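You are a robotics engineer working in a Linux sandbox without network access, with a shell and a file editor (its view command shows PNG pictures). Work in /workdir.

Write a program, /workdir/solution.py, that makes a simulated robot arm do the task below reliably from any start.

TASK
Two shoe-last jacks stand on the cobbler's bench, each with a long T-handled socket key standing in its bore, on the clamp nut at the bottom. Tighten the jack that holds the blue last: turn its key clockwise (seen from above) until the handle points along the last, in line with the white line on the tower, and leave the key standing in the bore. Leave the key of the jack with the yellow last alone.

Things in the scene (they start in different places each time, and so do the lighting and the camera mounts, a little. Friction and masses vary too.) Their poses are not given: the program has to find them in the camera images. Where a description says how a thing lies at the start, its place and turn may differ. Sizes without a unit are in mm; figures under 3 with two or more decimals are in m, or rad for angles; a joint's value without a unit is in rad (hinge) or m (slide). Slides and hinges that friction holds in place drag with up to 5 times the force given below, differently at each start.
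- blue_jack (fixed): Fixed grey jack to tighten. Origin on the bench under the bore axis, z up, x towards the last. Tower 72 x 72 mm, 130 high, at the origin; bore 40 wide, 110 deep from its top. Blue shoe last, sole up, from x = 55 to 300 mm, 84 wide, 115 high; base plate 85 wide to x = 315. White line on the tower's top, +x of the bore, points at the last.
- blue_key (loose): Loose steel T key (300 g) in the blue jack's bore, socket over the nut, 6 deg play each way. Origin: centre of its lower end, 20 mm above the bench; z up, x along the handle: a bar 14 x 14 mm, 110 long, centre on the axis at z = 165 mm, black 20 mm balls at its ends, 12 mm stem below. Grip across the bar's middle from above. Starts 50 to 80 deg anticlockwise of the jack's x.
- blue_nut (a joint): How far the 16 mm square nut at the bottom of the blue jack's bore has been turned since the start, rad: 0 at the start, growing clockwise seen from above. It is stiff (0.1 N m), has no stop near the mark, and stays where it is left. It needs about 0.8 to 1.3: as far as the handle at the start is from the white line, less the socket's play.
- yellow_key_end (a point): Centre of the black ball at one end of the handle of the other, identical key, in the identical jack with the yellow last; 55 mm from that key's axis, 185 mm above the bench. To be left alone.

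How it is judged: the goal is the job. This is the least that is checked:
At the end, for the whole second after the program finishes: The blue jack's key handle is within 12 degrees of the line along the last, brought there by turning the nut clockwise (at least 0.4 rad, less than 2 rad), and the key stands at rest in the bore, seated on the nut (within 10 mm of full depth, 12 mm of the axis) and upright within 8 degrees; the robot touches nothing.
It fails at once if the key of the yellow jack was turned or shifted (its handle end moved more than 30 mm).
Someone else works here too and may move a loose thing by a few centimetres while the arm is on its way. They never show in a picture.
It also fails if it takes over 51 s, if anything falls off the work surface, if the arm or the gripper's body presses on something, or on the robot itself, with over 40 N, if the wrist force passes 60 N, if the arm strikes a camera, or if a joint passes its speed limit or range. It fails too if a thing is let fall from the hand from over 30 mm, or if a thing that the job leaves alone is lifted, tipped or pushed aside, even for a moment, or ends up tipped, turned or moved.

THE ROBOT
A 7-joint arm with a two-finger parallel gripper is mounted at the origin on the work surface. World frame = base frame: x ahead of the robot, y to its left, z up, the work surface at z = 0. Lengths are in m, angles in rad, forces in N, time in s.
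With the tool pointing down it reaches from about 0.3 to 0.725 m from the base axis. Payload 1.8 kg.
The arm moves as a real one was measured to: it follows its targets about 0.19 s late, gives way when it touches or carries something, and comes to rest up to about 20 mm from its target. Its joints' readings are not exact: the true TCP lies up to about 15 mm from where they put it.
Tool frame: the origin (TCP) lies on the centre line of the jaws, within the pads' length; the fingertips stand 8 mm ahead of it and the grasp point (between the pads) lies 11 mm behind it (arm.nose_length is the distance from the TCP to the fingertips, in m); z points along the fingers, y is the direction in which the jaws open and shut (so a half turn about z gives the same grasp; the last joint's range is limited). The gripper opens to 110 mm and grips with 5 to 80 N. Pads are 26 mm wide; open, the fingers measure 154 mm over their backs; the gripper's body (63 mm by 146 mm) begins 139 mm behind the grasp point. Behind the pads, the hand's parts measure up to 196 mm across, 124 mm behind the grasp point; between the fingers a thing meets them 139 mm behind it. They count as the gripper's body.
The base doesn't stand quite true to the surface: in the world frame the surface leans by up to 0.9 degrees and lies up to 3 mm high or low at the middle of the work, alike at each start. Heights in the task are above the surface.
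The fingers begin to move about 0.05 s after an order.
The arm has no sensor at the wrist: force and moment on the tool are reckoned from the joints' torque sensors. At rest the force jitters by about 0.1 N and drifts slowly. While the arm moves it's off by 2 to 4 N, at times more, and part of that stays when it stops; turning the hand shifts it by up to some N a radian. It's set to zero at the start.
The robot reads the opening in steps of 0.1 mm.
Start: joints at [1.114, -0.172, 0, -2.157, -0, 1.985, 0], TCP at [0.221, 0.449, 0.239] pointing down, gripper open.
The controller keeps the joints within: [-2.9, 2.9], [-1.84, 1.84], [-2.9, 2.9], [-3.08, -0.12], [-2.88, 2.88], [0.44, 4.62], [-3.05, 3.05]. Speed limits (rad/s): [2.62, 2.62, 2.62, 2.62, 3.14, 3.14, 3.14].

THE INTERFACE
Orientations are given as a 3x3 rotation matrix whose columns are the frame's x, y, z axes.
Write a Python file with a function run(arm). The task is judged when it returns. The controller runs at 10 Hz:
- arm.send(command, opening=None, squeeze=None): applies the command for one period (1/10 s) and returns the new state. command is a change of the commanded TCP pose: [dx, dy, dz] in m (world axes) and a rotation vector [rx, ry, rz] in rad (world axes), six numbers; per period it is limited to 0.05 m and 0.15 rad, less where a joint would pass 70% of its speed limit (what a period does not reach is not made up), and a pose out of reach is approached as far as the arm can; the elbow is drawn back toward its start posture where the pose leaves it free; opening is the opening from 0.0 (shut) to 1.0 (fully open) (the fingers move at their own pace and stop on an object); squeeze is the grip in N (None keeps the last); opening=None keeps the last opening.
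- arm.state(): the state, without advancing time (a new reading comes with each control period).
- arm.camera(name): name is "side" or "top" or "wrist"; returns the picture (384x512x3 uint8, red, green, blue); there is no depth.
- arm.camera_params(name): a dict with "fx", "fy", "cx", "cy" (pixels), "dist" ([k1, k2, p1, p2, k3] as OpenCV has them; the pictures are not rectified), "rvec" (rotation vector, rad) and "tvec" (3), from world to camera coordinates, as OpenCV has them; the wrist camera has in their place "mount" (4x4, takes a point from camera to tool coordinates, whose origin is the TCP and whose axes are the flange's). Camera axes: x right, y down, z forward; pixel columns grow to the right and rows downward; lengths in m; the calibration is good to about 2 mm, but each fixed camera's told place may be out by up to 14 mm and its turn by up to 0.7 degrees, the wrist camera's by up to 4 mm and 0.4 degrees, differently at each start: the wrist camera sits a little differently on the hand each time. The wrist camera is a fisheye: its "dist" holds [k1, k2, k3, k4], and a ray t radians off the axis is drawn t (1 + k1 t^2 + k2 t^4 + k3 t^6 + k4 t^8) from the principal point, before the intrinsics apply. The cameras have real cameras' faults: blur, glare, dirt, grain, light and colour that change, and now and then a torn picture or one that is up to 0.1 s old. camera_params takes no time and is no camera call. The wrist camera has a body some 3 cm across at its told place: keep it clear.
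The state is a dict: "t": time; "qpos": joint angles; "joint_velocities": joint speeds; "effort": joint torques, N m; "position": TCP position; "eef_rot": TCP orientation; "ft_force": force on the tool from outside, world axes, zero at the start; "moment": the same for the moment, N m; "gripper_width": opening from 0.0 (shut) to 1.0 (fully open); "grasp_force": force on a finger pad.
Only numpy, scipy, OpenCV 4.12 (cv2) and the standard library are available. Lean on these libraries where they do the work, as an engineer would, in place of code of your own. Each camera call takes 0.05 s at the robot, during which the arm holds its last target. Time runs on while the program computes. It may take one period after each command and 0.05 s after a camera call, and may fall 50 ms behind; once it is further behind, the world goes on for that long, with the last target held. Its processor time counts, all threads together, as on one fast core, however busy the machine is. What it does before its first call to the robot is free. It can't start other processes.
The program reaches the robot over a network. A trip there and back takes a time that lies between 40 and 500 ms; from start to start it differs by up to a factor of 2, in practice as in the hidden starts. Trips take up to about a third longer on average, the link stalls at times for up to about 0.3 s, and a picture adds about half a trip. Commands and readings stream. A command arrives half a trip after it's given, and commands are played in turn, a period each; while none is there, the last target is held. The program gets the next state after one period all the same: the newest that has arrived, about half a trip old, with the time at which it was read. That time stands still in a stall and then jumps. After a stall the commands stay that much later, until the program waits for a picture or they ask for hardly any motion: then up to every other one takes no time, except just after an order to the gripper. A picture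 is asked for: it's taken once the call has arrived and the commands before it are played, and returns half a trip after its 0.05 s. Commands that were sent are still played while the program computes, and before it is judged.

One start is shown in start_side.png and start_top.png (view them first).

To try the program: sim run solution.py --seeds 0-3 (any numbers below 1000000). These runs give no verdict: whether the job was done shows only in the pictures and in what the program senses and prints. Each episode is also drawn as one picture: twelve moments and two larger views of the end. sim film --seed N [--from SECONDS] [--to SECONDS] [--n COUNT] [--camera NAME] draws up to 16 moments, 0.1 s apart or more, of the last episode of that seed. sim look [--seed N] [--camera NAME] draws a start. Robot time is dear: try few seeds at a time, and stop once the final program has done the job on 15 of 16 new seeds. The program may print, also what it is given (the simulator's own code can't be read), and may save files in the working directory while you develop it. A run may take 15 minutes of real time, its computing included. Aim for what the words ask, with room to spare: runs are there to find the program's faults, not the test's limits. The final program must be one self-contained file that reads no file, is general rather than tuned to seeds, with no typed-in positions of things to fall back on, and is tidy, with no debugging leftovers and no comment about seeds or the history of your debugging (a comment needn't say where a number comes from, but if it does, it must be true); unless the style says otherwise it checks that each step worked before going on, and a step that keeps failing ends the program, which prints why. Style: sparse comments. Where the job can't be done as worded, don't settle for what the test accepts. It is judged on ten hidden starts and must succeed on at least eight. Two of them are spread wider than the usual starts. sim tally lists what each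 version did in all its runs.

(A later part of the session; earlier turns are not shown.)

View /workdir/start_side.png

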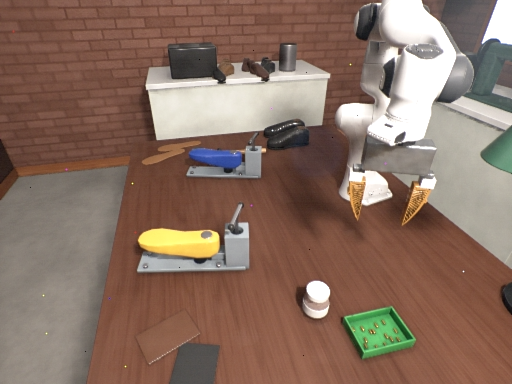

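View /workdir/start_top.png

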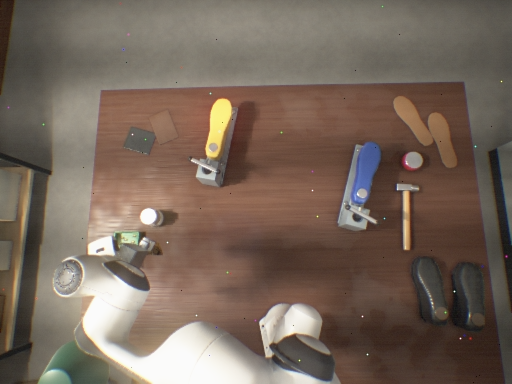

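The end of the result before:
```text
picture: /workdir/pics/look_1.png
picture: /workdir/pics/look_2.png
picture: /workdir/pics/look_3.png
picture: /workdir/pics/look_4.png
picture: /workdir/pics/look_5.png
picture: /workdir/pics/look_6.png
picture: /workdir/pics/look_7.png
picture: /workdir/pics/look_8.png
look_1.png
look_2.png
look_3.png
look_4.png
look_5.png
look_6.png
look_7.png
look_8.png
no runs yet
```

```bash
cd /workdir; python3 -c "
import cv2,numpy as np
im=[cv2.imread(f'pics/look_{i}.png') for i in range(1,9)]
print([i.shape for i in im])
cv2.imwrite('m.png',np.vstack([np.hstack(im[0:3]),np.hstack(im[3:6]),np.hstack(im[6:8]+[im[0]*0])]))"
```

View /workdir/m.png

```text
[(384, 512, 3), (384, 512, 3), (384, 512, 3), (384, 512, 3), (384, 512, 3), (384, 512, 3), (384, 512, 3), (384, 512, 3)]
```

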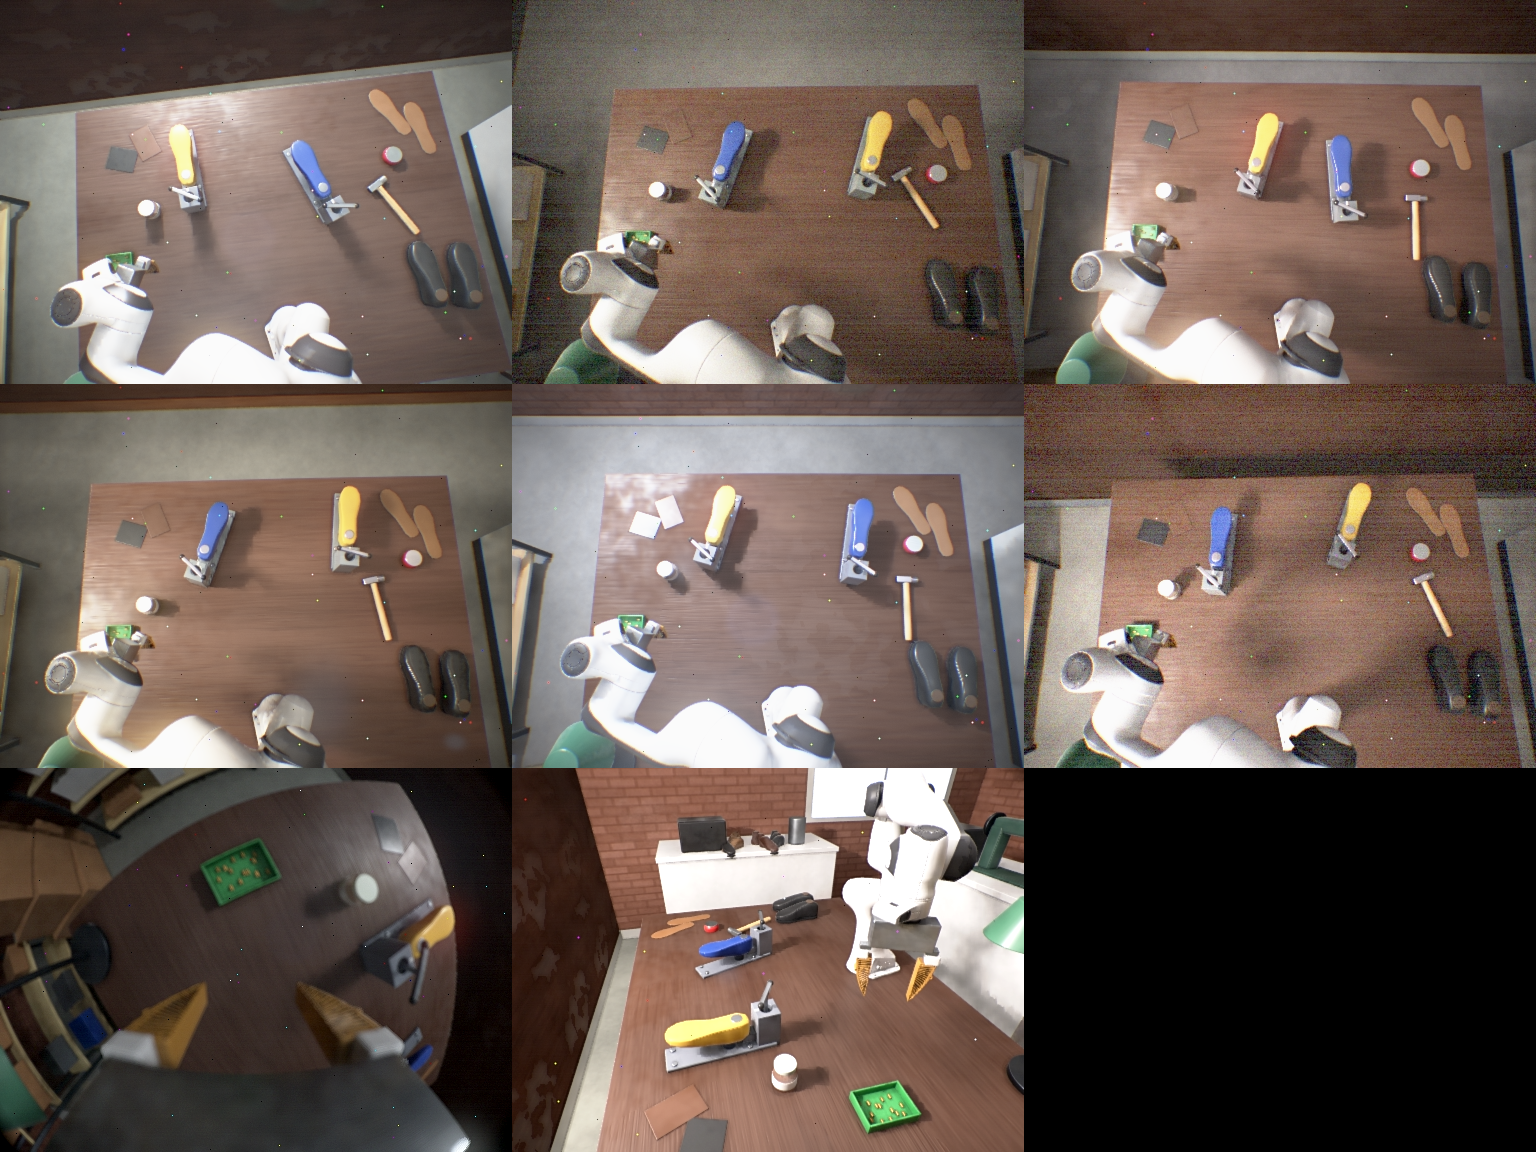

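```bash
cd /workdir; mkdir -p d; cat > probe0.py <<'E'
import numpy as np, pickle, time
def run(arm):
    np.set_printoptions(precision=4,suppress=True)
    print(arm.state(), arm.nose_length)
    out={}
    for n in ('top','side','wrist'):
        print(n,arm.camera_params(n))
        out[n]=(arm.camera(n),arm.camera_params(n)); print(arm.state()['t'])
    out['s']=arm.state()
    print([a for a in dir(arm) if not a.startswith('_')])
    pickle.dump(out,open('/workdir/d/p0.pkl','wb'))
E
sim run probe0.py --seeds 1; ls d pics
python3 -c "
import cv2,numpy as np
a=cv2.imread('pics/look_1.png')[120:240,260:380];b=cv2.imread('pics/look_8.png')[160:280,160:280];c=cv2.imread('pics/look_7.png')[110:270,350:510]
cv2.imwrite('m.png',np.hstack([cv2.resize(x,(600,600),interpolation=cv2.INTER_CUBIC) for x in (a,b,c)]))"
```

View /workdir/m.png

```text
seed 1: ran (2.86 s)
  peaks (forces smoothed over 0.04 s; joint_speed as a share of its limit): {'wrist_N': 0.04, 'joint_speed': 0.0}
  printed:
    {'t': 0.0, 'qpos': array([ 1.114 , -0.1653, -0.0001, -2.1565,  0.    ,  1.9854, -0.    ]), 'joint_velocities': array([-0.0017, -0.0002,  0.0016,  0.0013,  0.0008,  0.0016,  0.0009]), 'effort': array([  0.1016, -28.0531,  -0.0056,  25.6226,   0.751 ,   2.7381,
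             0.0073]), 'position': array([0.2204, 0.4484, 0.236 ]), 'eef_rot': array([[ 0.4411,  0.8974, -0.0026],
           [ 0.8974, -0.4411, -0.0053],
           [-0.0059, -0.    , -1.    ]]), 'ft_force': array([0., 0., 0.]), 'moment': array([ 0.0051, -0.0118,  0.0035]), 'grasp_force': 0.0, 'gripper_width': 1.0004796380090497} 0.008
    top {'fx': 312.56, 'fy': 312.12, 'cx': 259.212, 'cy': 193.892, 'dist': array([-0.0551,  0.0623, -0.0006,  0.0009, -0.0206]), 'rvec': array([ 1.9805, -2.2535,  0.2242]), 'tvec': array([0.1275, 0.4854, 1.1663])}
    0.3583
    side {'fx': 314.92800000000005, 'fy': 314.112, 'cx': 248.756, 'cy': 193.3, 'dist': array([-0.0514,  0.0538, -0.0002,  0.0007, -0.0175]), 'rvec': array([ 0.3105,  2.6397, -1.4586]), 'tvec': array([0.4434, 0.0235, 1.3647])}
    0.85
    wrist {'fx': 197.2064, 'fy': 197.2576, 'cx': 246.4152, 'cy': 202.3096, 'dist': array([-0.0236,  0.0032, -0.0016, -0.0001]), 'mount': array([[-0.0017, -0.9694, -0.2455,  0.0812],
           [ 1.    , -0.0018, -0.0001, -0.0082],
           [-0.0004, -0.2455,  0.9694, -0.2135],
           [ 0.    ,  0.    ,  0.    ,  1.    ]])}
    1.4083
    ['MotionError', 'camera', 'camera_params', 'nose_length', 'send', 'state']
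1 run
d:
p0.pkl

pics:
look_1.png
look_2.png
look_3.png
look_4.png
look_5.png
look_6.png
look_7.png
look_8.png
```

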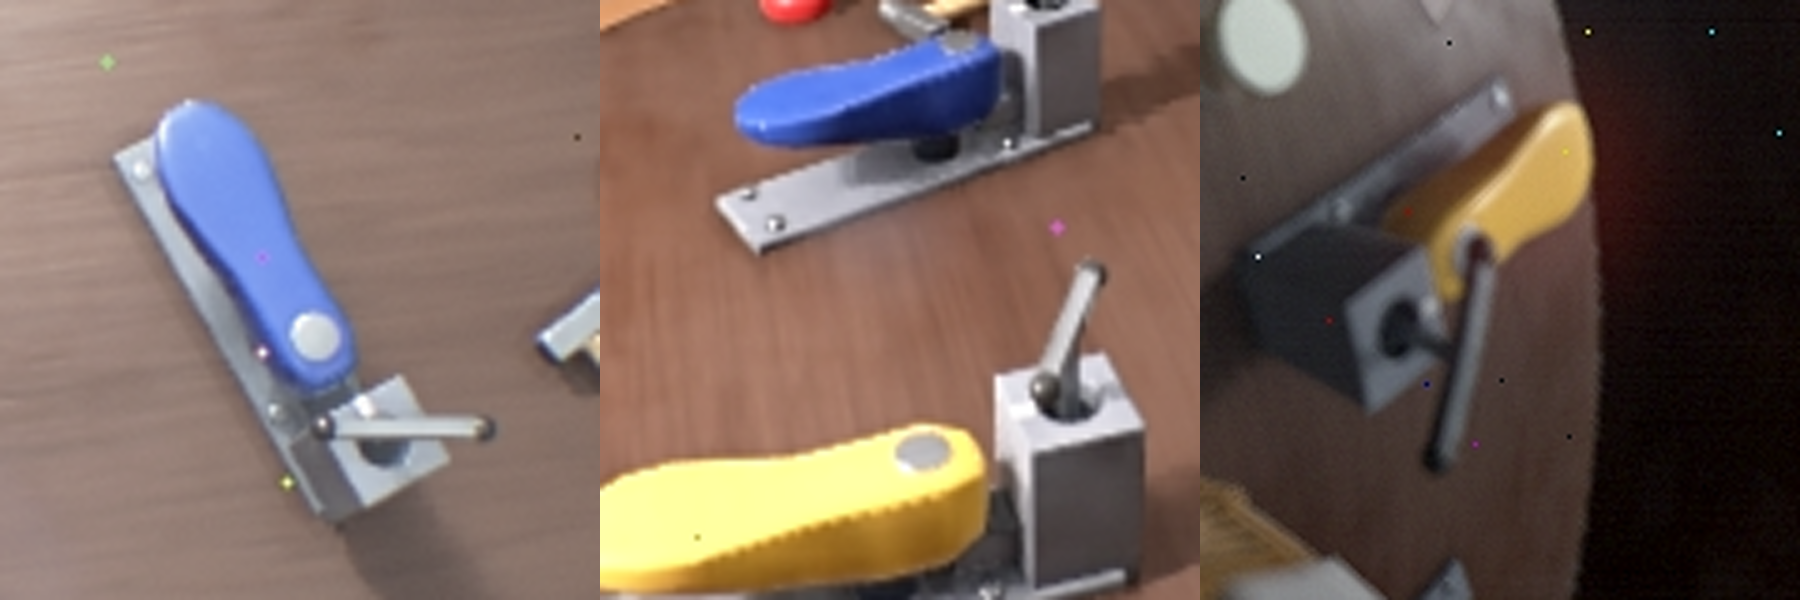

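```bash
cd /workdir; cat > probe1.py <<'E'
import numpy as np, pickle, cv2, time
from scipy.spatial.transform import Rotation as Rot
def down(yaw):
    c,s=np.cos(yaw),np.sin(yaw)
    return np.array([[c,s,0],[s,-c,0],[0,0,-1.]])
def find(img,p):
    res=0.003
    xs=np.arange(0.15,1.1,res); ys=np.arange(-0.65,0.65,res)
    X,Y=np.meshgrid(xs,ys)
    P=np.stack([X,Y,np.full_like(X,0.105)],-1).reshape(-1,3)
    K=np.array([[p['fx'],0,p['cx']],[0,p['fy'],p['cy']],[0,0,1]])
    uv=cv2.projectPoints(P,p['rvec'],p['tvec'],K,p['dist'])[0].reshape(*X.shape,2).astype(np.float32)
    r=cv2.remap(cv2.GaussianBlur(cv2.medianBlur(img,3),(0,0),1),uv,None,cv2.INTER_LINEAR).astype(np.float32)
    b=(r[...,2]-r[...,0])/(r[...,2]+r[...,0]+30)
    m=(b>0.17).astype(np.uint8)
    n,lab,st,_=cv2.connectedComponentsWithStats(m)
    k=1+np.argmax(st[1:,4]); pts=np.stack([X[lab==k],Y[lab==k]],1)
    c=pts.mean(0); d=np.linalg.svd(pts-c,full_matrices=False)[2][0]
    if d@c<0:d=-d
    s=(pts-c)@d
    print('len',np.ptp(s),'area',st[k,4]*9)
    return c+d*((s.min()+s.max())/2-0.1775),np.arctan2(d[1],d[0])
def run(arm):
    np.set_printoptions(precision=4,suppress=True)
    log=[];pics=[]
    def pic(n):
        im=arm.camera(n); pics.append((n,im,arm.camera_params(n),arm.state())); return im
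    s=arm.state(); cmd=[s['position'].copy(),s['eef_rot'].copy()]
    def send(d,o=None):
        st=arm.send(d,opening=o); cmd[0]=cmd[0]+d[:3]; cmd[1]=Rot.from_rotvec(d[3:]).as_matrix()@cmd[1]; log.append((cmd[0],cmd[1],st))
    def shift(dp,dr,T,o=None):
        n=int(T*10); u=np.linspace(0,1,n+1); u=u*u*(3-2*u)
        for w in np.diff(u): send(np.r_[dp,dr]*w,o)
    def goto(p,R,T,o=None):
        shift(p-cmd[0],Rot.from_matrix(R@cmd[1].T).as_rotvec(),T,o)
    def wait(n):
        for _ in range(n): send(np.zeros(6))
    def err(p,R):
        s=arm.state(); e=p-s['position'],Rot.from_matrix(R@s['eef_rot'].T).as_rotvec(); print(round(s['t'],2),'err',*e,s['ft_force']); return e
    xy,yaw=find(pic('top'),arm.camera_params('top')); print(xy,yaw)
    goto(cmd[0]+[0,0,0.07],cmd[1],0.8)
    p=np.r_[xy,0.28];R=down(yaw)
    goto(p,R,3.0); wait(8); pic('wrist'); e=err(p,R); 
    shift(*e,0.4); wait(8); pic('wrist'); e=err(p,R)
    p=np.r_[xy,0.235];R=down(yaw+1.13)
    s=arm.state()
    shift(*err(p,R),1.5,0.6); wait(8); pic('wrist'); e=err(p,R)
    shift(*e,0.4); wait(8); pic('wrist'); e=err(p,R)
    pickle.dump((pics,log),open(f'/workdir/d/p1_{xy[0]:.3f}_{xy[1]:.3f}.pkl','wb'))
E
sim run probe1.py --seeds 1-2;  sim run probe1.py --seeds 5-6; ls d
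```

```text
seed 1: ran (13.33 s, 0.07 s of it while the program computed)
  peaks (forces smoothed over 0.04 s; joint_speed as a share of its limit): {'wrist_N': 0.95, 'joint_speed': 0.35}
  printed:
    len 0.23820685729182045 area 14301
    [ 0.3844 -0.1908] 0.3004977950304295
    5.57 err [ 0.0064 -0.0025  0.0026] [-0.0035 -0.0065  0.0147] [-3.4353  0.4819  0.6031]
    7.33 err [ 0.0008 -0.0001  0.0005] [ 0.0008 -0.0016  0.0005] [-4.4478  0.9132  0.3617]
    7.33 err [ 0.0008 -0.0001 -0.0445] [ 0.0017 -0.001   1.1305] [-4.4478  0.9132  0.3617]
    10.12 err [-0.0026  0.002  -0.0046] [-0.013  -0.0145  0.0003] [1.1188 1.7461 0.8429]
    11.88 err [-0.0029  0.0017  0.0031] [-0.0023 -0.0086  0.0001] [2.9137 1.7135 0.0145]
seed 2: ran (12.73 s, 0.05 s of it while the program computed)
  peaks (forces smoothed over 0.04 s; joint_speed as a share of its limit): {'wrist_N': 0.94, 'joint_speed': 0.34}
  printed:
    len 0.24535396024291814 area 13581
    [0.4908 0.3006] -0.2551732253049444
    5.35 err [0.0037 0.0041 0.0031] [ 0.0068  0.0003 -0.0211] [ 0.7443 -0.5881  2.5573]
    7.0 err [-0.0019  0.0005  0.0001] [ 0.0023  0.0075 -0.0007] [ 0.2467 -0.9177  1.7171]
    7.0 err [-0.0019  0.0005 -0.0449] [-0.0022  0.008   1.1293] [ 0.2467 -0.9177  1.7171]
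    9.62 err [-0.0011 -0.0025 -0.0041] [ 0.0158 -0.0148  0.0408] [ 1.0808 -2.4662 -0.3729]
    11.32 err [-0.0053 -0.0016  0.0047] [ 0.0074 -0.0031 -0.0012] [ 0.697  -2.8903 -0.8987]
seed 1 drawn, picture: /workdir/pics/film_3_1.png
seed 2 drawn, picture: /workdir/pics/film_3_2.png
2 run
seed 5: ran (13.17 s, 0.07 s of it while the program computed)
  peaks (forces smoothed over 0.04 s; joint_speed as a share of its limit): {'wrist_N': 1.1, 'joint_speed': 0.34}
  printed:
    len 0.24745711727227132 area 15291
    [ 0.5118 -0.2556] -0.23888511026036116
    5.52 err [0.0017 0.0011 0.004 ] [0.0138 0.0066 0.0129] [ 4.9868 -2.4296  1.1504]
    7.22 err [-0.0016  0.0007 -0.0002] [0.0045 0.0067 0.0046] [ 5.2391 -2.5082  0.5354]
    7.22 err [-0.0016  0.0007 -0.0452] [0.0003 0.0085 1.1346] [ 5.2391 -2.5082  0.5354]
    10.03 err [ 0.0011 -0.0059 -0.0043] [-0.0142 -0.0324  0.0048] [ 2.3203 -0.8636  2.2822]
    11.73 err [-0.0043  0.0022  0.0045] [-0.0029 -0.0048  0.0001] [ 2.2944 -0.7246  2.1317]
seed 6: ran (12.62 s, 0.1 s of it while the program computed)
  peaks (forces smoothed over 0.04 s; joint_speed as a share of its limit): {'wrist_N': 1.16, 'joint_speed': 0.35}
  printed:
    len 0.24331996326843103 area 13482
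    [0.493 0.298] -0.027427158030378575
    5.42 err [0.0035 0.0044 0.0031] [ 0.0069  0.0014 -0.0215] [ 0.221  -4.8268 -0.4087]
    6.97 err [-0.0023  0.0005  0.0001] [ 0.0025  0.0087 -0.0008] [ 0.8669 -3.5968 -0.6157]
    6.97 err [-0.0023  0.0005 -0.0449] [-0.0027  0.0092  1.1292] [ 0.8669 -3.5968 -0.6157]
    9.63 err [-0.0005 -0.0027 -0.004 ] [ 0.0179 -0.0173  0.041 ] [-0.9169  0.5982  1.0889]
    11.22 err [-0.0054 -0.0018  0.0046] [ 0.007  -0.0033 -0.0012] [-2.3351  0.2463  1.6532]
seed 5 drawn, picture: /workdir/pics/film_5_5.png
seed 6 drawn, picture: /workdir/pics/film_5_6.png
2 run
p0.pkl
p1_0.384_-0.191.pkl
p1_0.491_0.301.pkl
p1_0.493_0.298.pkl
p1_0.512_-0.256.pkl
```

```bash
cd /workdir; python3 -c "
import cv2,numpy as np,pickle,glob
rows=[]
for f in sorted(glob.glob('d/p1*')):
    pics,log=pickle.load(open(f,'rb'))
    rows.append(np.hstack([cv2.resize(pics[i][1][40:330,110:400,::-1],None,fx=1.6,fy=1.6,interpolation=cv2.INTER_CUBIC) for i in (2,4)]))
cv2.imwrite('m.png',np.vstack([np.hstack(rows[:2]),np.hstack(rows[2:])]))"
```

View /workdir/m.png

View /workdir/pics/film_3_1.png

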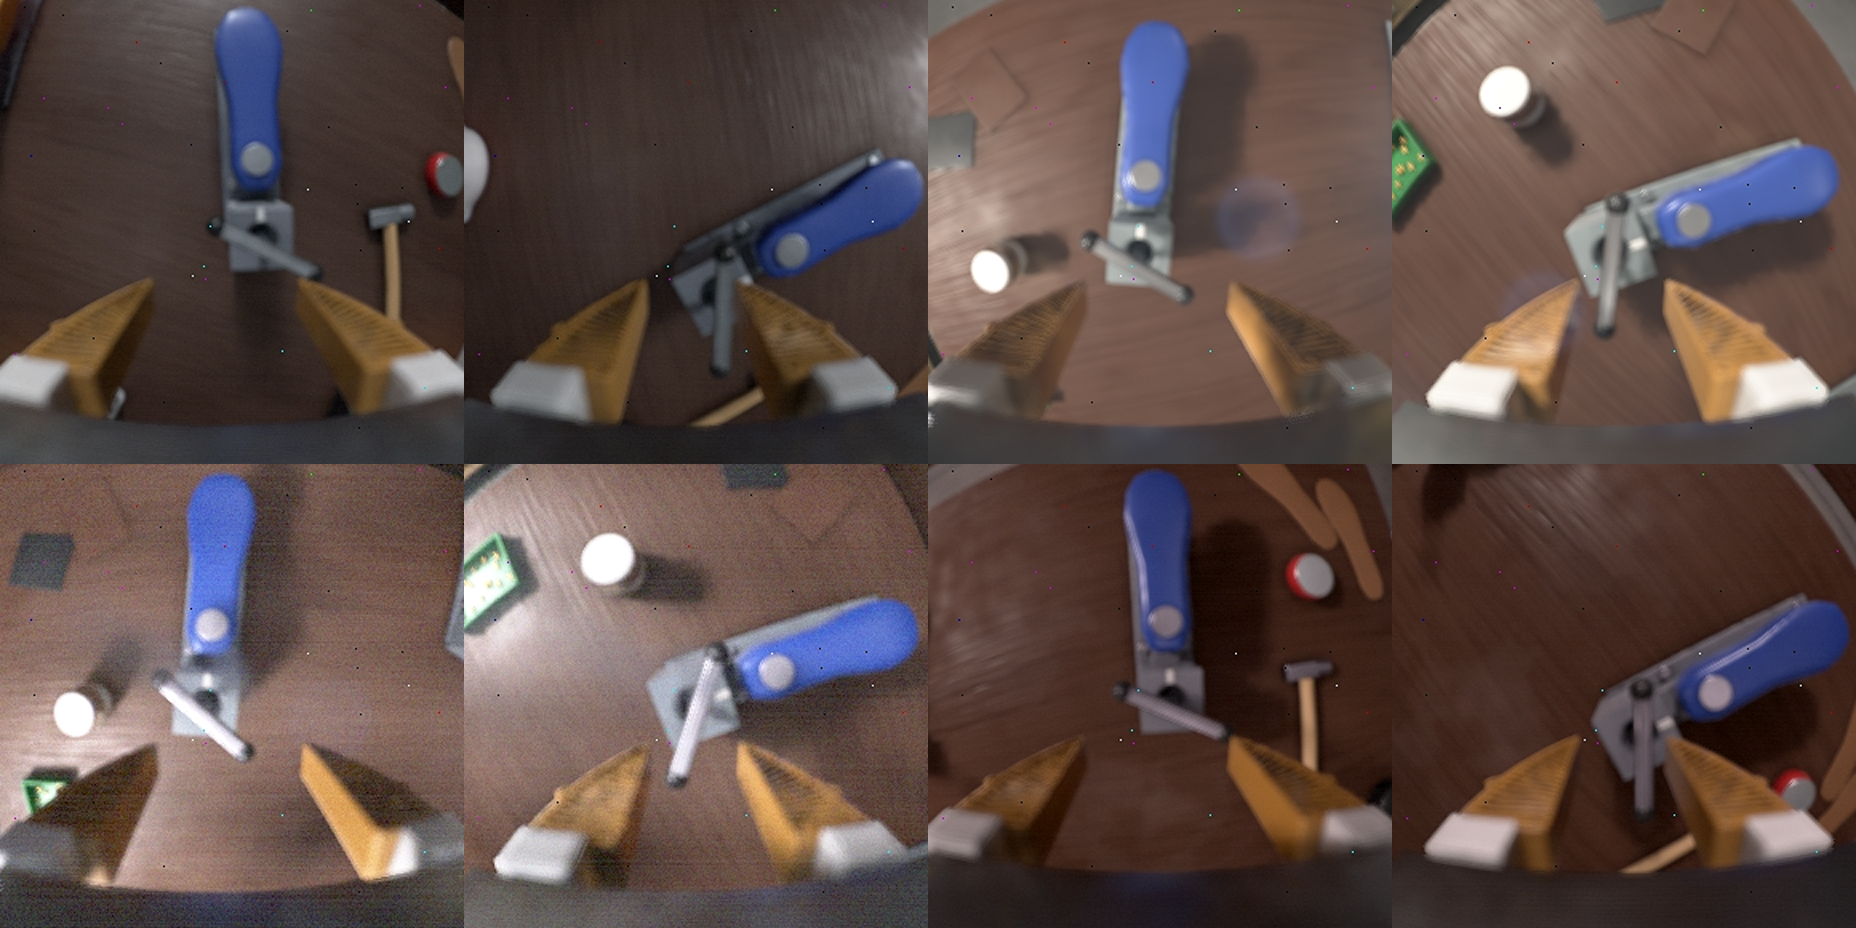

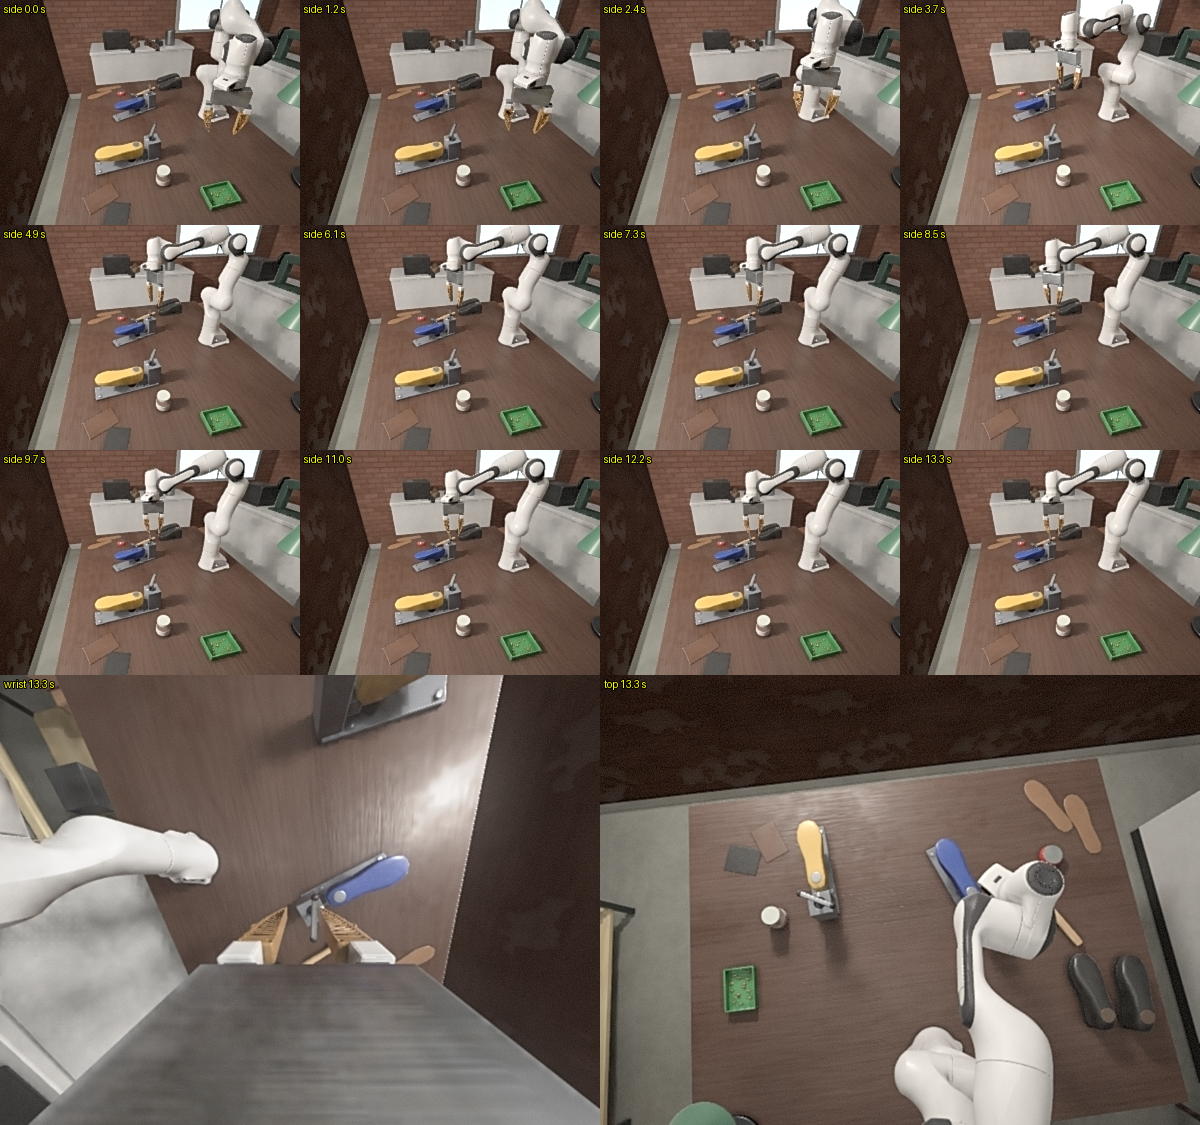

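```bash
cd /workdir; cat > rect.py <<'E'
import cv2,numpy as np,pickle,glob
def proj(P,p,s):
    T=np.eye(4);T[:3,:3]=s['eef_rot'];T[:3,3]=s['position']
    W=np.linalg.inv(T@p['mount'])
    K=np.array([[p['fx'],0,p['cx']],[0,p['fy'],p['cy']],[0,0,1]])
    return cv2.fisheye.projectPoints(P.reshape(1,-1,3),cv2.Rodrigues(W[:3,:3])[0],W[:3,3].copy(),K,p['dist'])[0].reshape(*P.shape[:-1],2)
rows=[]
for f in sorted(glob.glob('d/p1*')):
    pics,log=pickle.load(open(f,'rb'))
    s0=pics[2][3]; o=s0['position'];ex=s0['eef_rot'][:,0].copy();ex[2]=0;ey=np.array([-ex[1],ex[0],0])
    row=[]
    for i,z in ((2,0.115),(4,0.115)):
        X,Y=np.meshgrid(np.arange(-0.1,0.35,0.0005),np.arange(0.1,-0.1,-0.0005)[:400])
        P=o+X[...,None]*ex+Y[...,None]*ey;P[...,2]=z
        r=cv2.remap(pics[i][1],proj(P,pics[i][2],pics[i][3]).astype(np.float32),None,cv2.INTER_CUBIC)
        r[::100,::4]=255;r[::4,::100]=255
        row.append(r[...,::-1])
    rows.append(np.hstack(row))
cv2.imwrite('m.png',np.vstack(rows))
E
python3 rect.py
```

View /workdir/m.png

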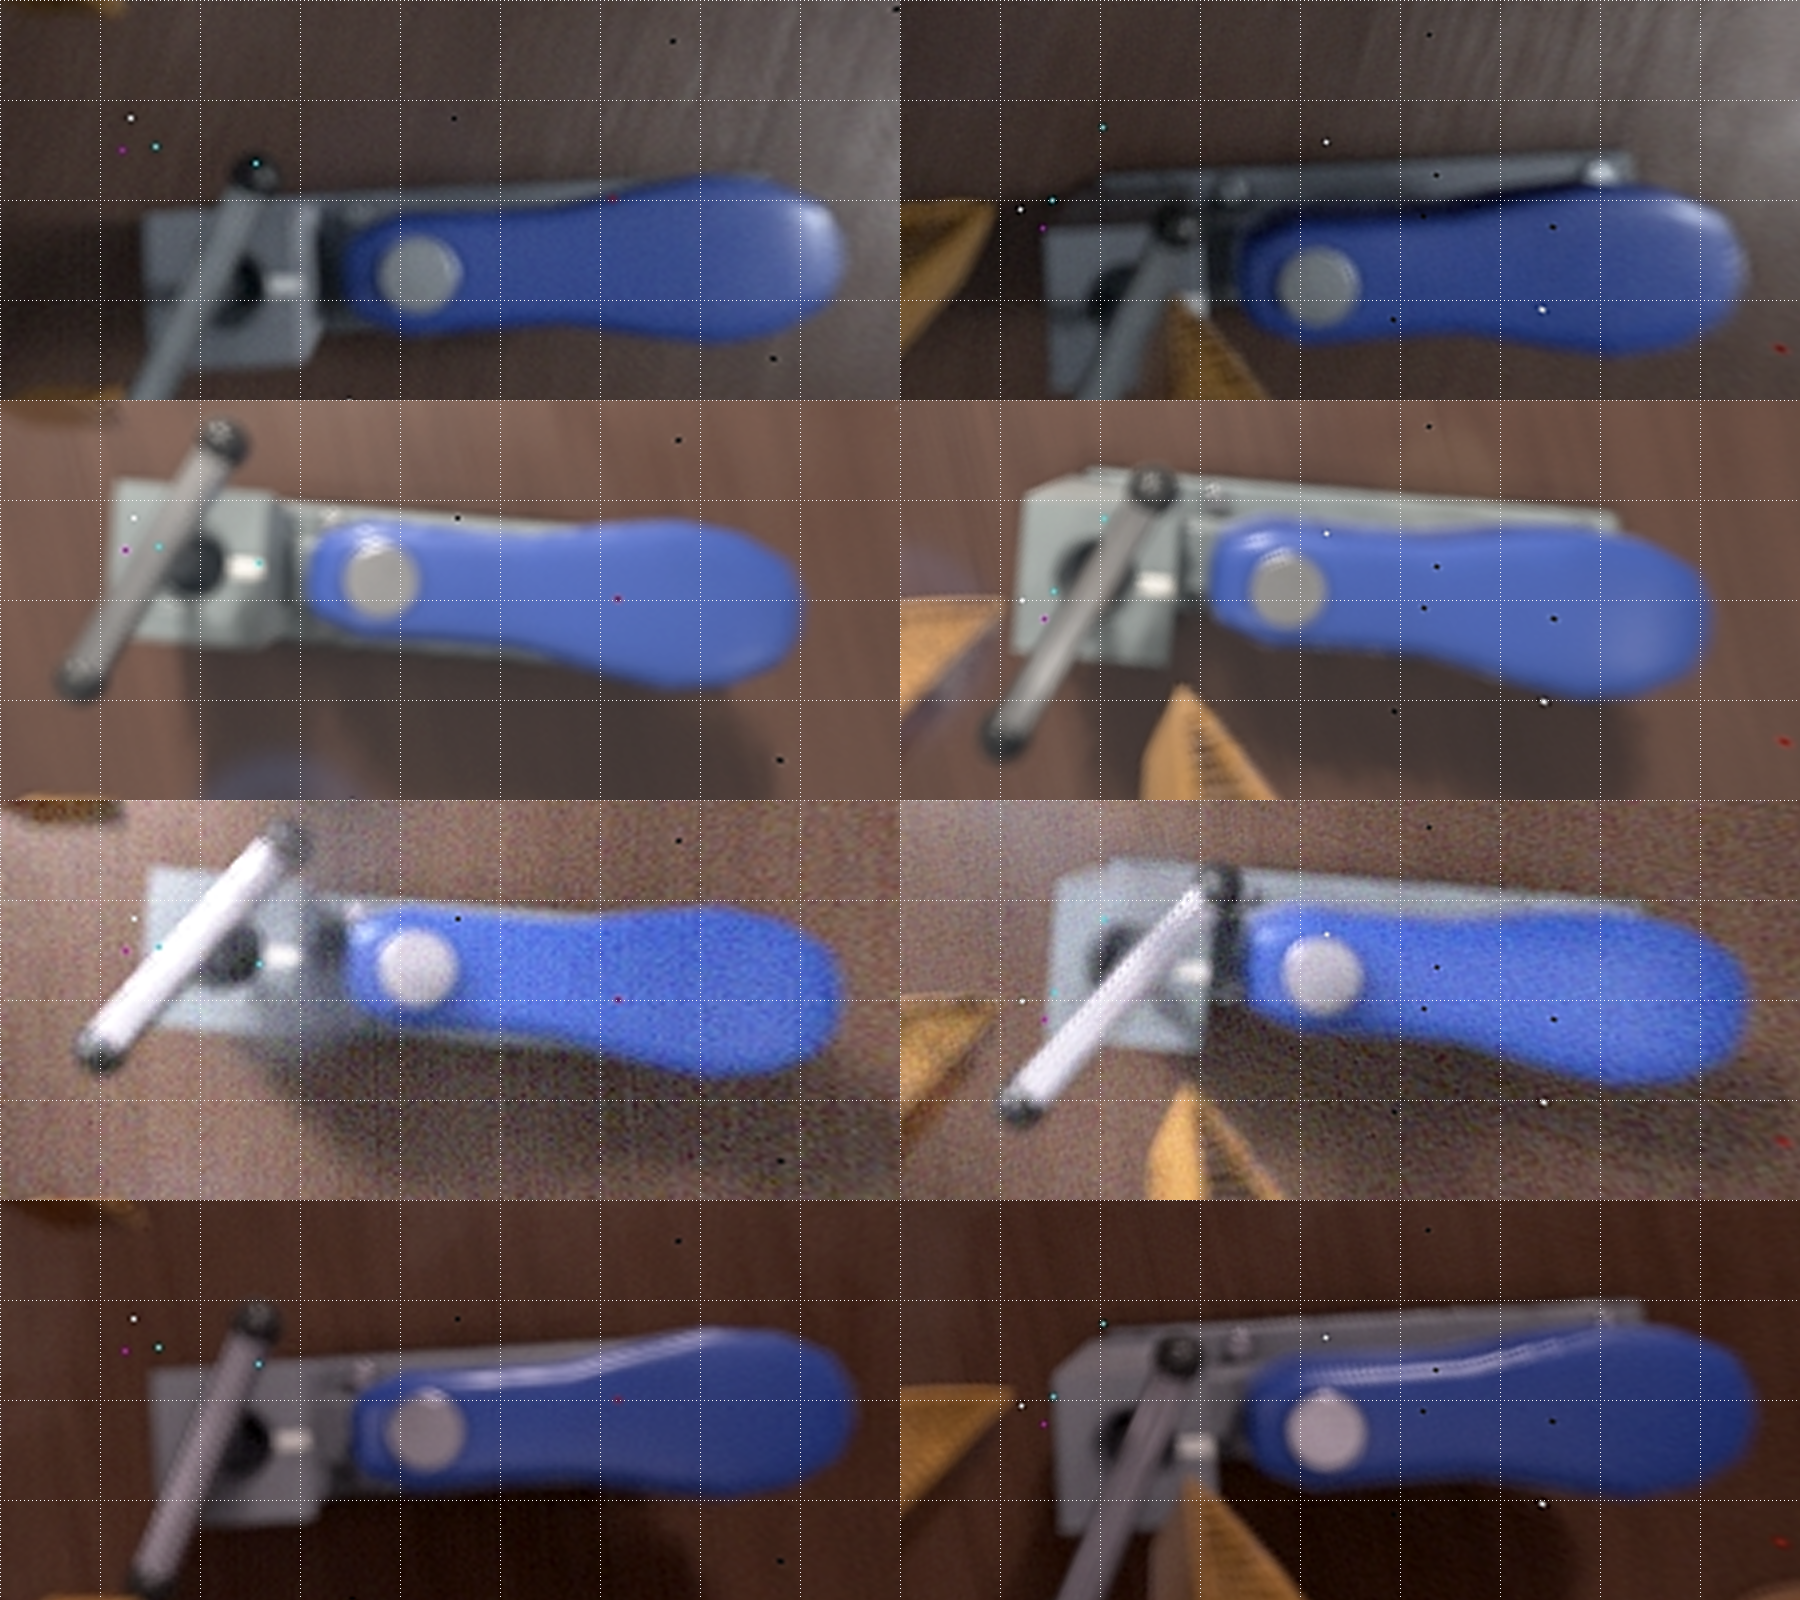

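```bash
cd /workdir; python3 -c "
import numpy as np,pickle,glob
from scipy.spatial.transform import Rotation as Rot
np.set_printoptions(precision=1,suppress=True,linewidth=200)
pics,log=pickle.load(open(sorted(glob.glob('d/p1*'))[0],'rb'))
for c,R,s in log[32:]:
    print(round(s['t'],2),c*1000,s['position']*1000,(c-s['position'])*1000,Rot.from_matrix(R@s['eef_rot'].T).as_rotvec()*57.3,s['ft_force'],round(abs(s['joint_velocities']).max(),3),round(s['gripper_width'],2),s['moment'])
"
cat > vis.py <<'E'
import cv2
import numpy as np
from scipy.interpolate import PchipInterpolator
from scipy.optimize import minimize

TOWER_HALF, TOWER_TOP, BORE_RADIUS = 0.036, 0.130, 0.020
HEEL_X, TOE_X, SOLE_Z = 0.055, 0.300, 0.115
DISC_X, DISC_RADIUS = 0.090, 0.019
HANDLE_Z, HANDLE_HALF, BAR_HALF, BALL_RADIUS = 0.185, 0.055, 0.007, 0.010
EDGE_GAP = 0.002


class View:
    """A denoised picture that can be sampled at world points."""

    def __init__(self, image, params, state):
        self.image = cv2.GaussianBlur(cv2.medianBlur(image, 3).astype(np.float32), (0, 0), 0.7)
        self.K = np.array([[params["fx"], 0, params["cx"]], [0, params["fy"], params["cy"]], [0, 0, 1]])
        self.dist = np.asarray(params["dist"], float)
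        self.fisheye = "mount" in params
        if self.fisheye:
            mount = np.asarray(params["mount"])
            self.R = (state["eef_rot"] @ mount[:3, :3]).T
            self.t = -self.R @ (state["position"] + state["eef_rot"] @ mount[:3, 3])
        else:
            self.R, self.t = cv2.Rodrigues(np.asarray(params["rvec"], float))[0], np.asarray(params["tvec"])

    def pixels(self, points):
        cam = points.reshape(-1, 1, 3) @ self.R.T + self.t
        if self.fisheye:
            uv = cv2.fisheye.distortPoints(cam[..., :2] / cam[..., 2:], self.K, self.dist)
        else:
            uv = cv2.projectPoints(cam, np.zeros(3), np.zeros(3), self.K, self.dist)[0]
        return uv.reshape(*points.shape[:-1], 2)

    def colours(self, points):
        return cv2.remap(self.image, self.pixels(points).astype(np.float32), None, cv2.INTER_LINEAR)
E
cat > rect2.py <<'E'
from vis import *
import pickle,glob
from scipy.ndimage import binary_fill_holes
np.set_printoptions(precision=1,suppress=True,linewidth=200)
for f in sorted(glob.glob('d/p1*')):
    pics,log=pickle.load(open(f,'rb'))
    for i in (2,4):
        v=View(*pics[i][1:]); o=pics[i][3]['position']
        X,Y=np.meshgrid(np.arange(-0.1,0.4,0.001)+o[0],np.arange(-0.25,0.25,0.001)+o[1])
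        c=v.colours(np.stack([X,Y,X*0+0.11],-1)); b=(c[...,2]-c[...,0])/(c[...,2]+c[...,0]+30)
        n,lab,st,_=cv2.connectedComponentsWithStats((b>0.16).astype(np.uint8)); m=lab==1+st[1:,4].argmax()
        F=binary_fill_holes(m); P=np.c_[X[F],Y[F]]; cen=P.mean(0); d=np.linalg.svd(P-cen,full_matrices=False)[2]; 
        if d[0,0]<0:d=-d
        Q=(P-cen)@d.T*1000; x0=(Q[:,0].min()+Q[:,0].max())/2-177.5; Q[:,0]-=x0
        H=(np.c_[X[F&~m],Y[F&~m]]-cen)@d.T*1000-[x0,0]
        print(round(np.degrees(np.arctan2(d[0,1],d[0,0])),1),round(np.ptp(Q[:,0])),'disc',H.mean(0),round(np.sqrt(len(H)/np.pi),1),np.array([np.ptp(Q[abs(Q[:,0]-x)<1,1])/2 for x in (60,70,90,120,150,180,210,240,260,280,290,296)]))
E
python3 rect2.py
```

```text
3.73 [ 372.3 -143.4  281.9] [338.6 -10.  284.7] [  33.7 -133.5   -2.8] [-0.9 -0.4 -8.5] [-1.6  1.6 -2.2] 0.517 1.0 [-0.1  0.2  0.2]
3.81 [ 376.5 -159.7  281.3] [340.6 -32.5 283.2] [  35.9 -127.2   -2. ] [-1.2 -0.3 -8.1] [-3.3  2.5 -2.3] 0.488 1.0 [-0.1  0.2  0.3]
3.92 [ 379.9 -172.9  280.7] [346.  -61.6 282.5] [  33.9 -111.3   -1.7] [-1.5  0.1 -6.8] [-1.8  0.9  0.9] 0.452 1.0 [-0.1 -0.   0.1]
4.03 [ 382.4 -182.6  280.3] [351.7 -84.9 282. ] [ 30.7 -97.8  -1.7] [-1.7  0.4 -5.7] [-4.4  0.4 -0.5] 0.408 1.0 [-0.1  0.2  0.1]
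4.13 [ 383.9 -188.7  280.1] [ 358.  -109.   281.3] [ 25.9 -79.7  -1.2] [-1.6  0.6 -4.4] [-2.2  0.2 -1.3] 0.371 1.0 [-0.1  0.1  0.1]
4.23 [ 384.4 -190.8  280. ] [ 363.2 -130.1  280.3] [ 21.2 -60.6  -0.3] [-1.2  0.6 -3.2] [-2.6 -0.1 -1.5] 0.383 1.0 [-0.1  0.2  0.1]
4.33 [ 384.4 -190.8  280. ] [ 367.6 -149.4  279.2] [ 16.9 -41.4   0.8] [-0.6  0.4 -2. ] [-4.1  0.7 -0.6] 0.364 1.0 [-0.1  0.1  0.1]
4.42 [ 384.4 -190.8  280. ] [ 370.8 -163.6  278.4] [ 13.6 -27.2   1.6] [-0.3  0.3 -1.1] [-4.4 -0.5 -1.5] 0.332 1.0 [-0.1  0.2  0. ]
4.52 [ 384.4 -190.8  280. ] [ 373.6 -174.   277.8] [ 10.9 -16.7   2.2] [-0.2  0.1 -0.3] [-3.5 -0.8 -1.5] 0.284 1.0 [-0.1  0.2 -0. ]
4.63 [ 384.4 -190.8  280. ] [ 376.3 -183.4  276.7] [ 8.2 -7.4  3.3] [-0.3 -0.   0.4] [-3.7 -0.7 -0.6] 0.207 1.0 [-0.1  0.1 -0. ]
4.73 [ 384.4 -190.8  280. ] [ 377.4 -187.8  276.1] [ 7.  -3.   3.9] [-0.4 -0.1  0.7] [-3.8 -0.  -0.9] 0.213 1.0 [-0.1  0.1  0.1]
4.83 [ 384.4 -190.8  280. ] [ 377.9 -189.   276. ] [ 6.5 -1.8  4. ] [-0.4 -0.2  0.8] [-3.6  0.6 -0.1] 0.21 1.0 [-0.1  0.1  0.1]
4.93 [ 384.4 -190.8  280. ] [ 378.3 -188.5  276.3] [ 6.2 -2.3  3.7] [-0.3 -0.3  0.8] [-3.8  0.4 -0.1] 0.202 1.0 [-0.   0.1  0. ]
5.03 [ 384.4 -190.8  280. ] [ 378.4 -187.8  276.6] [ 6.1 -2.9  3.4] [-0.3 -0.3  0.8] [-3.5  0.1 -0.1] 0.197 1.0 [-0.   0.1  0. ]
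5.67 [ 385.4 -191.2  280.4] [ 378.  -188.5  277.1] [ 7.4 -2.7  3.3] [-0.2 -0.5  1. ] [-3.8  0.5  0.6] 0.02 1.0 [-0. -0.  0.]
5.76 [ 387.6 -192.   281.3] [ 378.  -188.6  276.9] [ 9.6 -3.5  4.4] [-0.3 -0.6  1.3] [-3.8  0.4  0.7] 0.009 1.0 [-0. -0.  0.]
5.88 [ 389.8 -192.9  282.2] [ 378.  -188.6  276.9] [11.8 -4.2  5.3] [-0.3 -0.8  1.6] [-3.9  0.2  0.7] 0.002 1.0 [-0.1 -0.   0. ]
5.97 [ 390.8 -193.3  282.6] [ 378.  -188.7  276.9] [12.8 -4.6  5.7] [-0.4 -0.8  1.7] [-4.   0.3  0.8] 0.007 1.0 [-0.1  0.   0. ]
6.08 [ 390.8 -193.3  282.6] [ 378.2 -188.5  277. ] [12.5 -4.7  5.6] [-0.4 -0.8  1.7] [-3.8  0.3  0.9] 0.088 1.0 [-0.  0.  0.]
6.17 [ 390.8 -193.3  282.6] [ 379.  -188.6  277.4] [11.8 -4.7  5.2] [-0.4 -0.6  1.5] [-4.4  0.1  0.5] 0.121 1.0 [-0.  0.  0.]
6.27 [ 390.8 -193.3  282.6] [ 380.4 -188.9  278.1] [10.4 -4.3  4.5] [-0.3 -0.5  1.3] [-5.1  0.7  0.3] 0.129 1.0 [-0.   0.1  0. ]
6.38 [ 390.8 -193.3  282.6] [ 382.2 -189.6  279. ] [ 8.6 -3.7  3.6] [-0.3 -0.4  1.1] [-5.5  0.5  0.1] 0.127 1.0 [-0.   0.1  0.1]
6.44 [ 390.8 -193.3  282.6] [ 383.  -189.9  279.3] [ 7.8 -3.4  3.3] [-0.3 -0.3  1. ] [-5.3  0.9  0.4] 0.126 1.0 [-0.   0.1  0.1]
6.57 [ 390.8 -193.3  282.6] [ 383.8 -190.3  279.5] [ 7.  -3.   3.2] [-0.2 -0.4  0.9] [-4.6  0.9  0.1] 0.132 1.0 [-0.   0.1  0.1]
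6.67 [ 390.8 -193.3  282.6] [ 384.  -190.4  279.4] [ 6.8 -2.9  3.2] [-0.2 -0.4  0.9] [-4.5  0.9  0.1] 0.131 1.0 [-0.   0.1  0.1]
6.77 [ 390.8 -193.3  282.6] [ 383.9 -190.4  279.3] [ 6.9 -2.8  3.3] [-0.2 -0.4  0.9] [-4.6  0.8  0.3] 0.128 1.0 [-0.   0.1  0.1]
7.43 [ 390.8 -193.3  282.1] [ 383.7 -190.8  279.4] [ 7.2 -2.5  2.7] [-0.1 -0.5  1.7] [-4.4  0.8  0.5] 0.011 1.0 [-0.   0.1  0.1]
7.53 [ 390.8 -193.3  280.5] [ 383.7 -190.9  279.3] [ 7.2 -2.4  1.1] [-0.1 -0.5  4. ] [-4.7  0.9  0.4] 0.002 1.0 [-0.   0.   0.1]
7.62 [ 390.9 -193.3  278. ] [ 383.6 -190.9  279.3] [ 7.3 -2.4 -1.3] [-0.1 -0.5  7.6] [-4.5  0.9  0.4] 0.001 1.0 [-0.   0.1  0.1]
7.73 [ 390.9 -193.3  274.8] [ 383.6 -190.9  279.3] [ 7.3 -2.4 -4.5] [-0.1 -0.5 12.2] [-4.5  0.9  0.5] 0.002 0.97 [-0.   0.   0.1]
7.82 [ 391.  -193.3  271.1] [ 383.7 -190.9  279.3] [ 7.3 -2.4 -8.2] [-0.  -0.5 17.5] [-4.5  0.8  0.7] 0.08 0.74 [-0.   0.   0.1]
7.92 [ 391.1 -193.3  267. ] [ 383.8 -190.9  279.2] [  7.2  -2.5 -12.3] [-0.  -0.5 22.7] [-4.5  0.4  0.5] 0.256 0.62 [-0.   0.1  0. ]
8.03 [ 391.1 -193.3  262.6] [ 384.3 -191.1  278.7] [  6.8  -2.2 -16.1] [ 0.  -0.5 26.6] [-3.3  0.   1.4] 0.483 0.6 [-0.  -0.1  0. ]
8.13 [ 391.2 -193.3  258.2] [ 385.  -191.6  277.5] [  6.3  -1.7 -19.3] [ 0.  -0.6 29.8] [-2.7  0.5  1.8] 0.67 0.6 [-0.  -0.1  0.1]
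8.23 [ 391.3 -193.3  253.8] [ 385.9 -192.1  275.8] [  5.4  -1.3 -22. ] [ 0.1 -0.6 31.8] [-2.3  1.4  1.1] 0.824 0.6 [ 0.  -0.   0.2]
8.33 [ 391.4 -193.3  249.7] [ 386.9 -192.5  273.4] [  4.4  -0.8 -23.7] [ 0.2 -0.7 32.7] [-1.3 -0.3  1.5] 0.949 0.6 [-0.  -0.1  0. ]
8.42 [ 391.4 -193.3  245.9] [ 387.6 -192.7  270.5] [  3.8  -0.7 -24.6] [ 0.3 -0.8 33.4] [-1.9  0.6  0.8] 1.027 0.6 [-0.  -0.   0.1]
8.51 [ 391.5 -193.3  242.8] [ 387.8 -192.9  266.5] [  3.7  -0.4 -23.8] [ 0.4 -0.9 32.4] [-1.4  0.4  1.2] 1.085 0.6 [-0.  -0.1  0.1]
8.59 [ 391.5 -193.4  240.3] [ 387.6 -193.5  262.6] [  3.9   0.1 -22.3] [ 0.4 -1.  30.8] [-0.9  0.6  1.1] 1.109 0.6 [ 0.  -0.1  0.1]
8.72 [ 391.6 -193.4  238.7] [ 386.8 -194.8  256.4] [  4.8   1.4 -17.6] [ 0.3 -1.1 24.9] [-0.5  0.9  0.1] 1.087 0.6 [-0.1 -0.   0.1]
8.83 [ 391.6 -193.4  238.1] [ 386.2 -195.6  251.7] [  5.4   2.2 -13.5] [ 0.2 -1.2 19.4] [-0.6  1.1  0.9] 1.008 0.6 [-0.  -0.1  0.1]
8.93 [ 391.6 -193.4  238.1] [ 385.9 -195.7  247.8] [ 5.7  2.4 -9.7] [ 0.1 -1.2 14. ] [-0.   1.1  0.4] 0.89 0.6 [-0.1 -0.1  0.1]
9.02 [ 391.6 -193.4  238.1] [ 385.8 -195.7  245.1] [ 5.7  2.3 -6.9] [ 0.  -1.2 10.1] [ 0.7  1.  -0.3] 0.758 0.6 [-0.1 -0.1  0. ]
9.12 [ 391.6 -193.4  238.1] [ 385.8 -195.5  242.2] [ 5.8  2.1 -4. ] [-0.  -1.3  6. ] [1.  0.5 0.4] 0.563 0.6 [-0.1 -0.1 -0. ]
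9.2 [ 391.6 -193.4  238.1] [ 385.8 -195.4  240.7] [ 5.8  2.  -2.6] [-0.  -1.3  3.9] [1.8 0.9 1.1] 0.385 0.6 [ 0.  -0.1 -0.1]
9.33 [ 391.6 -193.4  238.1] [ 385.9 -195.2  239.3] [ 5.7  1.8 -1.1] [-0.1 -1.3  1.9] [1.4 2.1 0.7] 0.147 0.6 [-0.  -0.1 -0. ]
9.43 [ 391.6 -193.4  238.1] [ 386.1 -194.7  239.1] [ 5.4  1.3 -0.9] [-0.2 -1.3  1.4] [1.2 1.7 0.4] 0.075 0.6 [-0.1 -0.1 -0. ]
9.53 [ 391.6 -193.4  238.1] [ 386.5 -194.   239.1] [ 5.   0.7 -1. ] [-0.3 -1.2  1.1] [1.3 1.6 0.5] 0.037 0.6 [-0.  -0.1 -0.1]
9.62 [ 391.6 -193.4  238.1] [ 386.8 -193.4  239.2] [ 4.7  0.1 -1.1] [-0.3 -1.2  1. ] [1.5 2.  0.8] 0.054 0.6 [-0.  -0.1 -0. ]
10.25 [ 391.2 -193.   237.4] [ 387.  -192.9  239.5] [ 4.2 -0.1 -2.1] [-0.5 -1.3  0.9] [1.3 1.6 0.8] 0.013 0.6 [-0.  -0.1 -0. ]
10.34 [ 390.3 -192.4  235.8] [ 387.  -193.   239.5] [ 3.3  0.6 -3.6] [-0.7 -1.6  0.9] [1.4 1.7 0.9] 0.006 0.6 [-0.  -0.1 -0. ]
10.45 [ 389.4 -191.7  234.2] [ 387.  -193.   239.4] [ 2.4  1.4 -5.2] [-1.  -1.9  0.9] [1.4 1.7 1. ] 0.002 0.6 [-0.  -0.1 -0. ]
10.55 [ 389.  -191.3  233.5] [ 387.  -193.   239.5] [ 2.   1.7 -6. ] [-1.1 -2.   0.9] [1.5 1.8 1. ] 0.005 0.6 [-0.  -0.1 -0.1]
10.63 [ 389.  -191.3  233.5] [ 387.1 -193.1  239.4] [ 1.9  1.7 -5.8] [-1.1 -2.   0.9] [1.5 1.7 1. ] 0.042 0.6 [-0.  -0.1 -0.1]
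10.76 [ 389.  -191.3  233.5] [ 387.5 -193.2  238.4] [ 1.4  1.9 -4.9] [-1.  -1.9  0.9] [1.7 1.3 1. ] 0.075 0.6 [-0.  -0.1 -0.1]
10.86 [ 389.  -191.3  233.5] [ 387.9 -193.3  236.3] [ 1.1  2.  -2.8] [-0.8 -1.8  0.9] [2.5 2.1 1.5] 0.101 0.6 [ 0.  -0.2 -0.1]
10.95 [ 389.  -191.3  233.5] [ 387.9 -193.1  234. ] [ 1.1  1.7 -0.4] [-0.6 -1.8  0.9] [2.3 1.9 0.7] 0.082 0.6 [-0.  -0.1 -0.1]
11.02 [ 389.  -191.3  233.5] [ 387.7 -192.8  232.5] [1.2 1.4 1. ] [-0.6 -1.8  0.9] [2.8 2.2 0.6] 0.072 0.6 [ 0.  -0.1 -0.1]
11.16 [ 389.  -191.3  233.5] [ 387.4 -192.4  231.1] [1.6 1.  2.4] [-0.5 -1.8  0.9] [2.8 2.2 0.3] 0.065 0.6 [-0.  -0.1 -0.2]
11.26 [ 389.  -191.3  233.5] [ 387.4 -192.4  231.2] [1.6 1.1 2.4] [-0.5 -1.7  0.9] [2.8 2.1 0.4] 0.063 0.6 [-0.  -0.1 -0.1]
11.34 [ 389.  -191.3  233.5] [ 387.4 -192.5  231.3] [1.5 1.2 2.2] [-0.5 -1.7  0.9] [2.7 2.  0.4] 0.06 0.6 [-0.1 -0.1 -0.2]
19.1 255 disc [93.8 -2. ] 18.6 [21.8 25.9 31.9 31.5 30.8 33.4 38.7 42.4 41.  34.9 29.7 16.3]
17.2 257 disc [93.9 -8.3] 18.8 [24.2 30.5 35.6 34.5 33.5 36.7 41.3 42.9 41.6 31.5 26.6 23.6]
-18.5 250 disc [nan nan] 0.0 [20.6 24.3  4.7 28.1 28.  31.8 38.4 41.7 39.2 32.3 27.  21.7]
-20.5 254 disc [91.   4.2] 19.6 [23.1 27.7 32.  30.1 30.8 34.2 40.  42.7 40.  34.2 29.  24.5]
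-6.1 255 disc [89.1 -0.5] 19.6 [19.6 27.2 30.7 29.7 30.8 34.2 39.7 42.8 40.7 34.7 29.7 25.7]
-7.4 260 disc [92.   4.3] 19.4 [25.3 29.7 31.8 31.3 31.8 35.8 40.9 43.9 41.9 36.8 31.4 28.2]
-10.3 254 disc [89.1 -2. ] 20.3 [22.4 26.6 30.  24.9 25.  29.  35.  39.7 39.1 33.5 28.5 24.4]
-12.3 259 disc [105.1  -1.7] 24.9 [26.2 30.8 33.7 31.8 32.3 36.  40.  42.5 40.5 35.4 30.8 26.7]
/workdir/rect2.py:16: RuntimeWarning: Mean of empty slice.
  print(round(np.degrees(np.arctan2(d[0,1],d[0,0])),1),round(np.ptp(Q[:,0])),'disc',H.mean(0),round(np.sqrt(len(H)/np.pi),1),np.array([np.ptp(Q[abs(Q[:,0]-x)<1,1])/2 for x in (60,70,90,120,150,180,210,240,260,280,290,296)]))
numpy/_core/_methods.py:136: RuntimeWarning: invalid value encountered in divide
  ret = um.true_divide(
```

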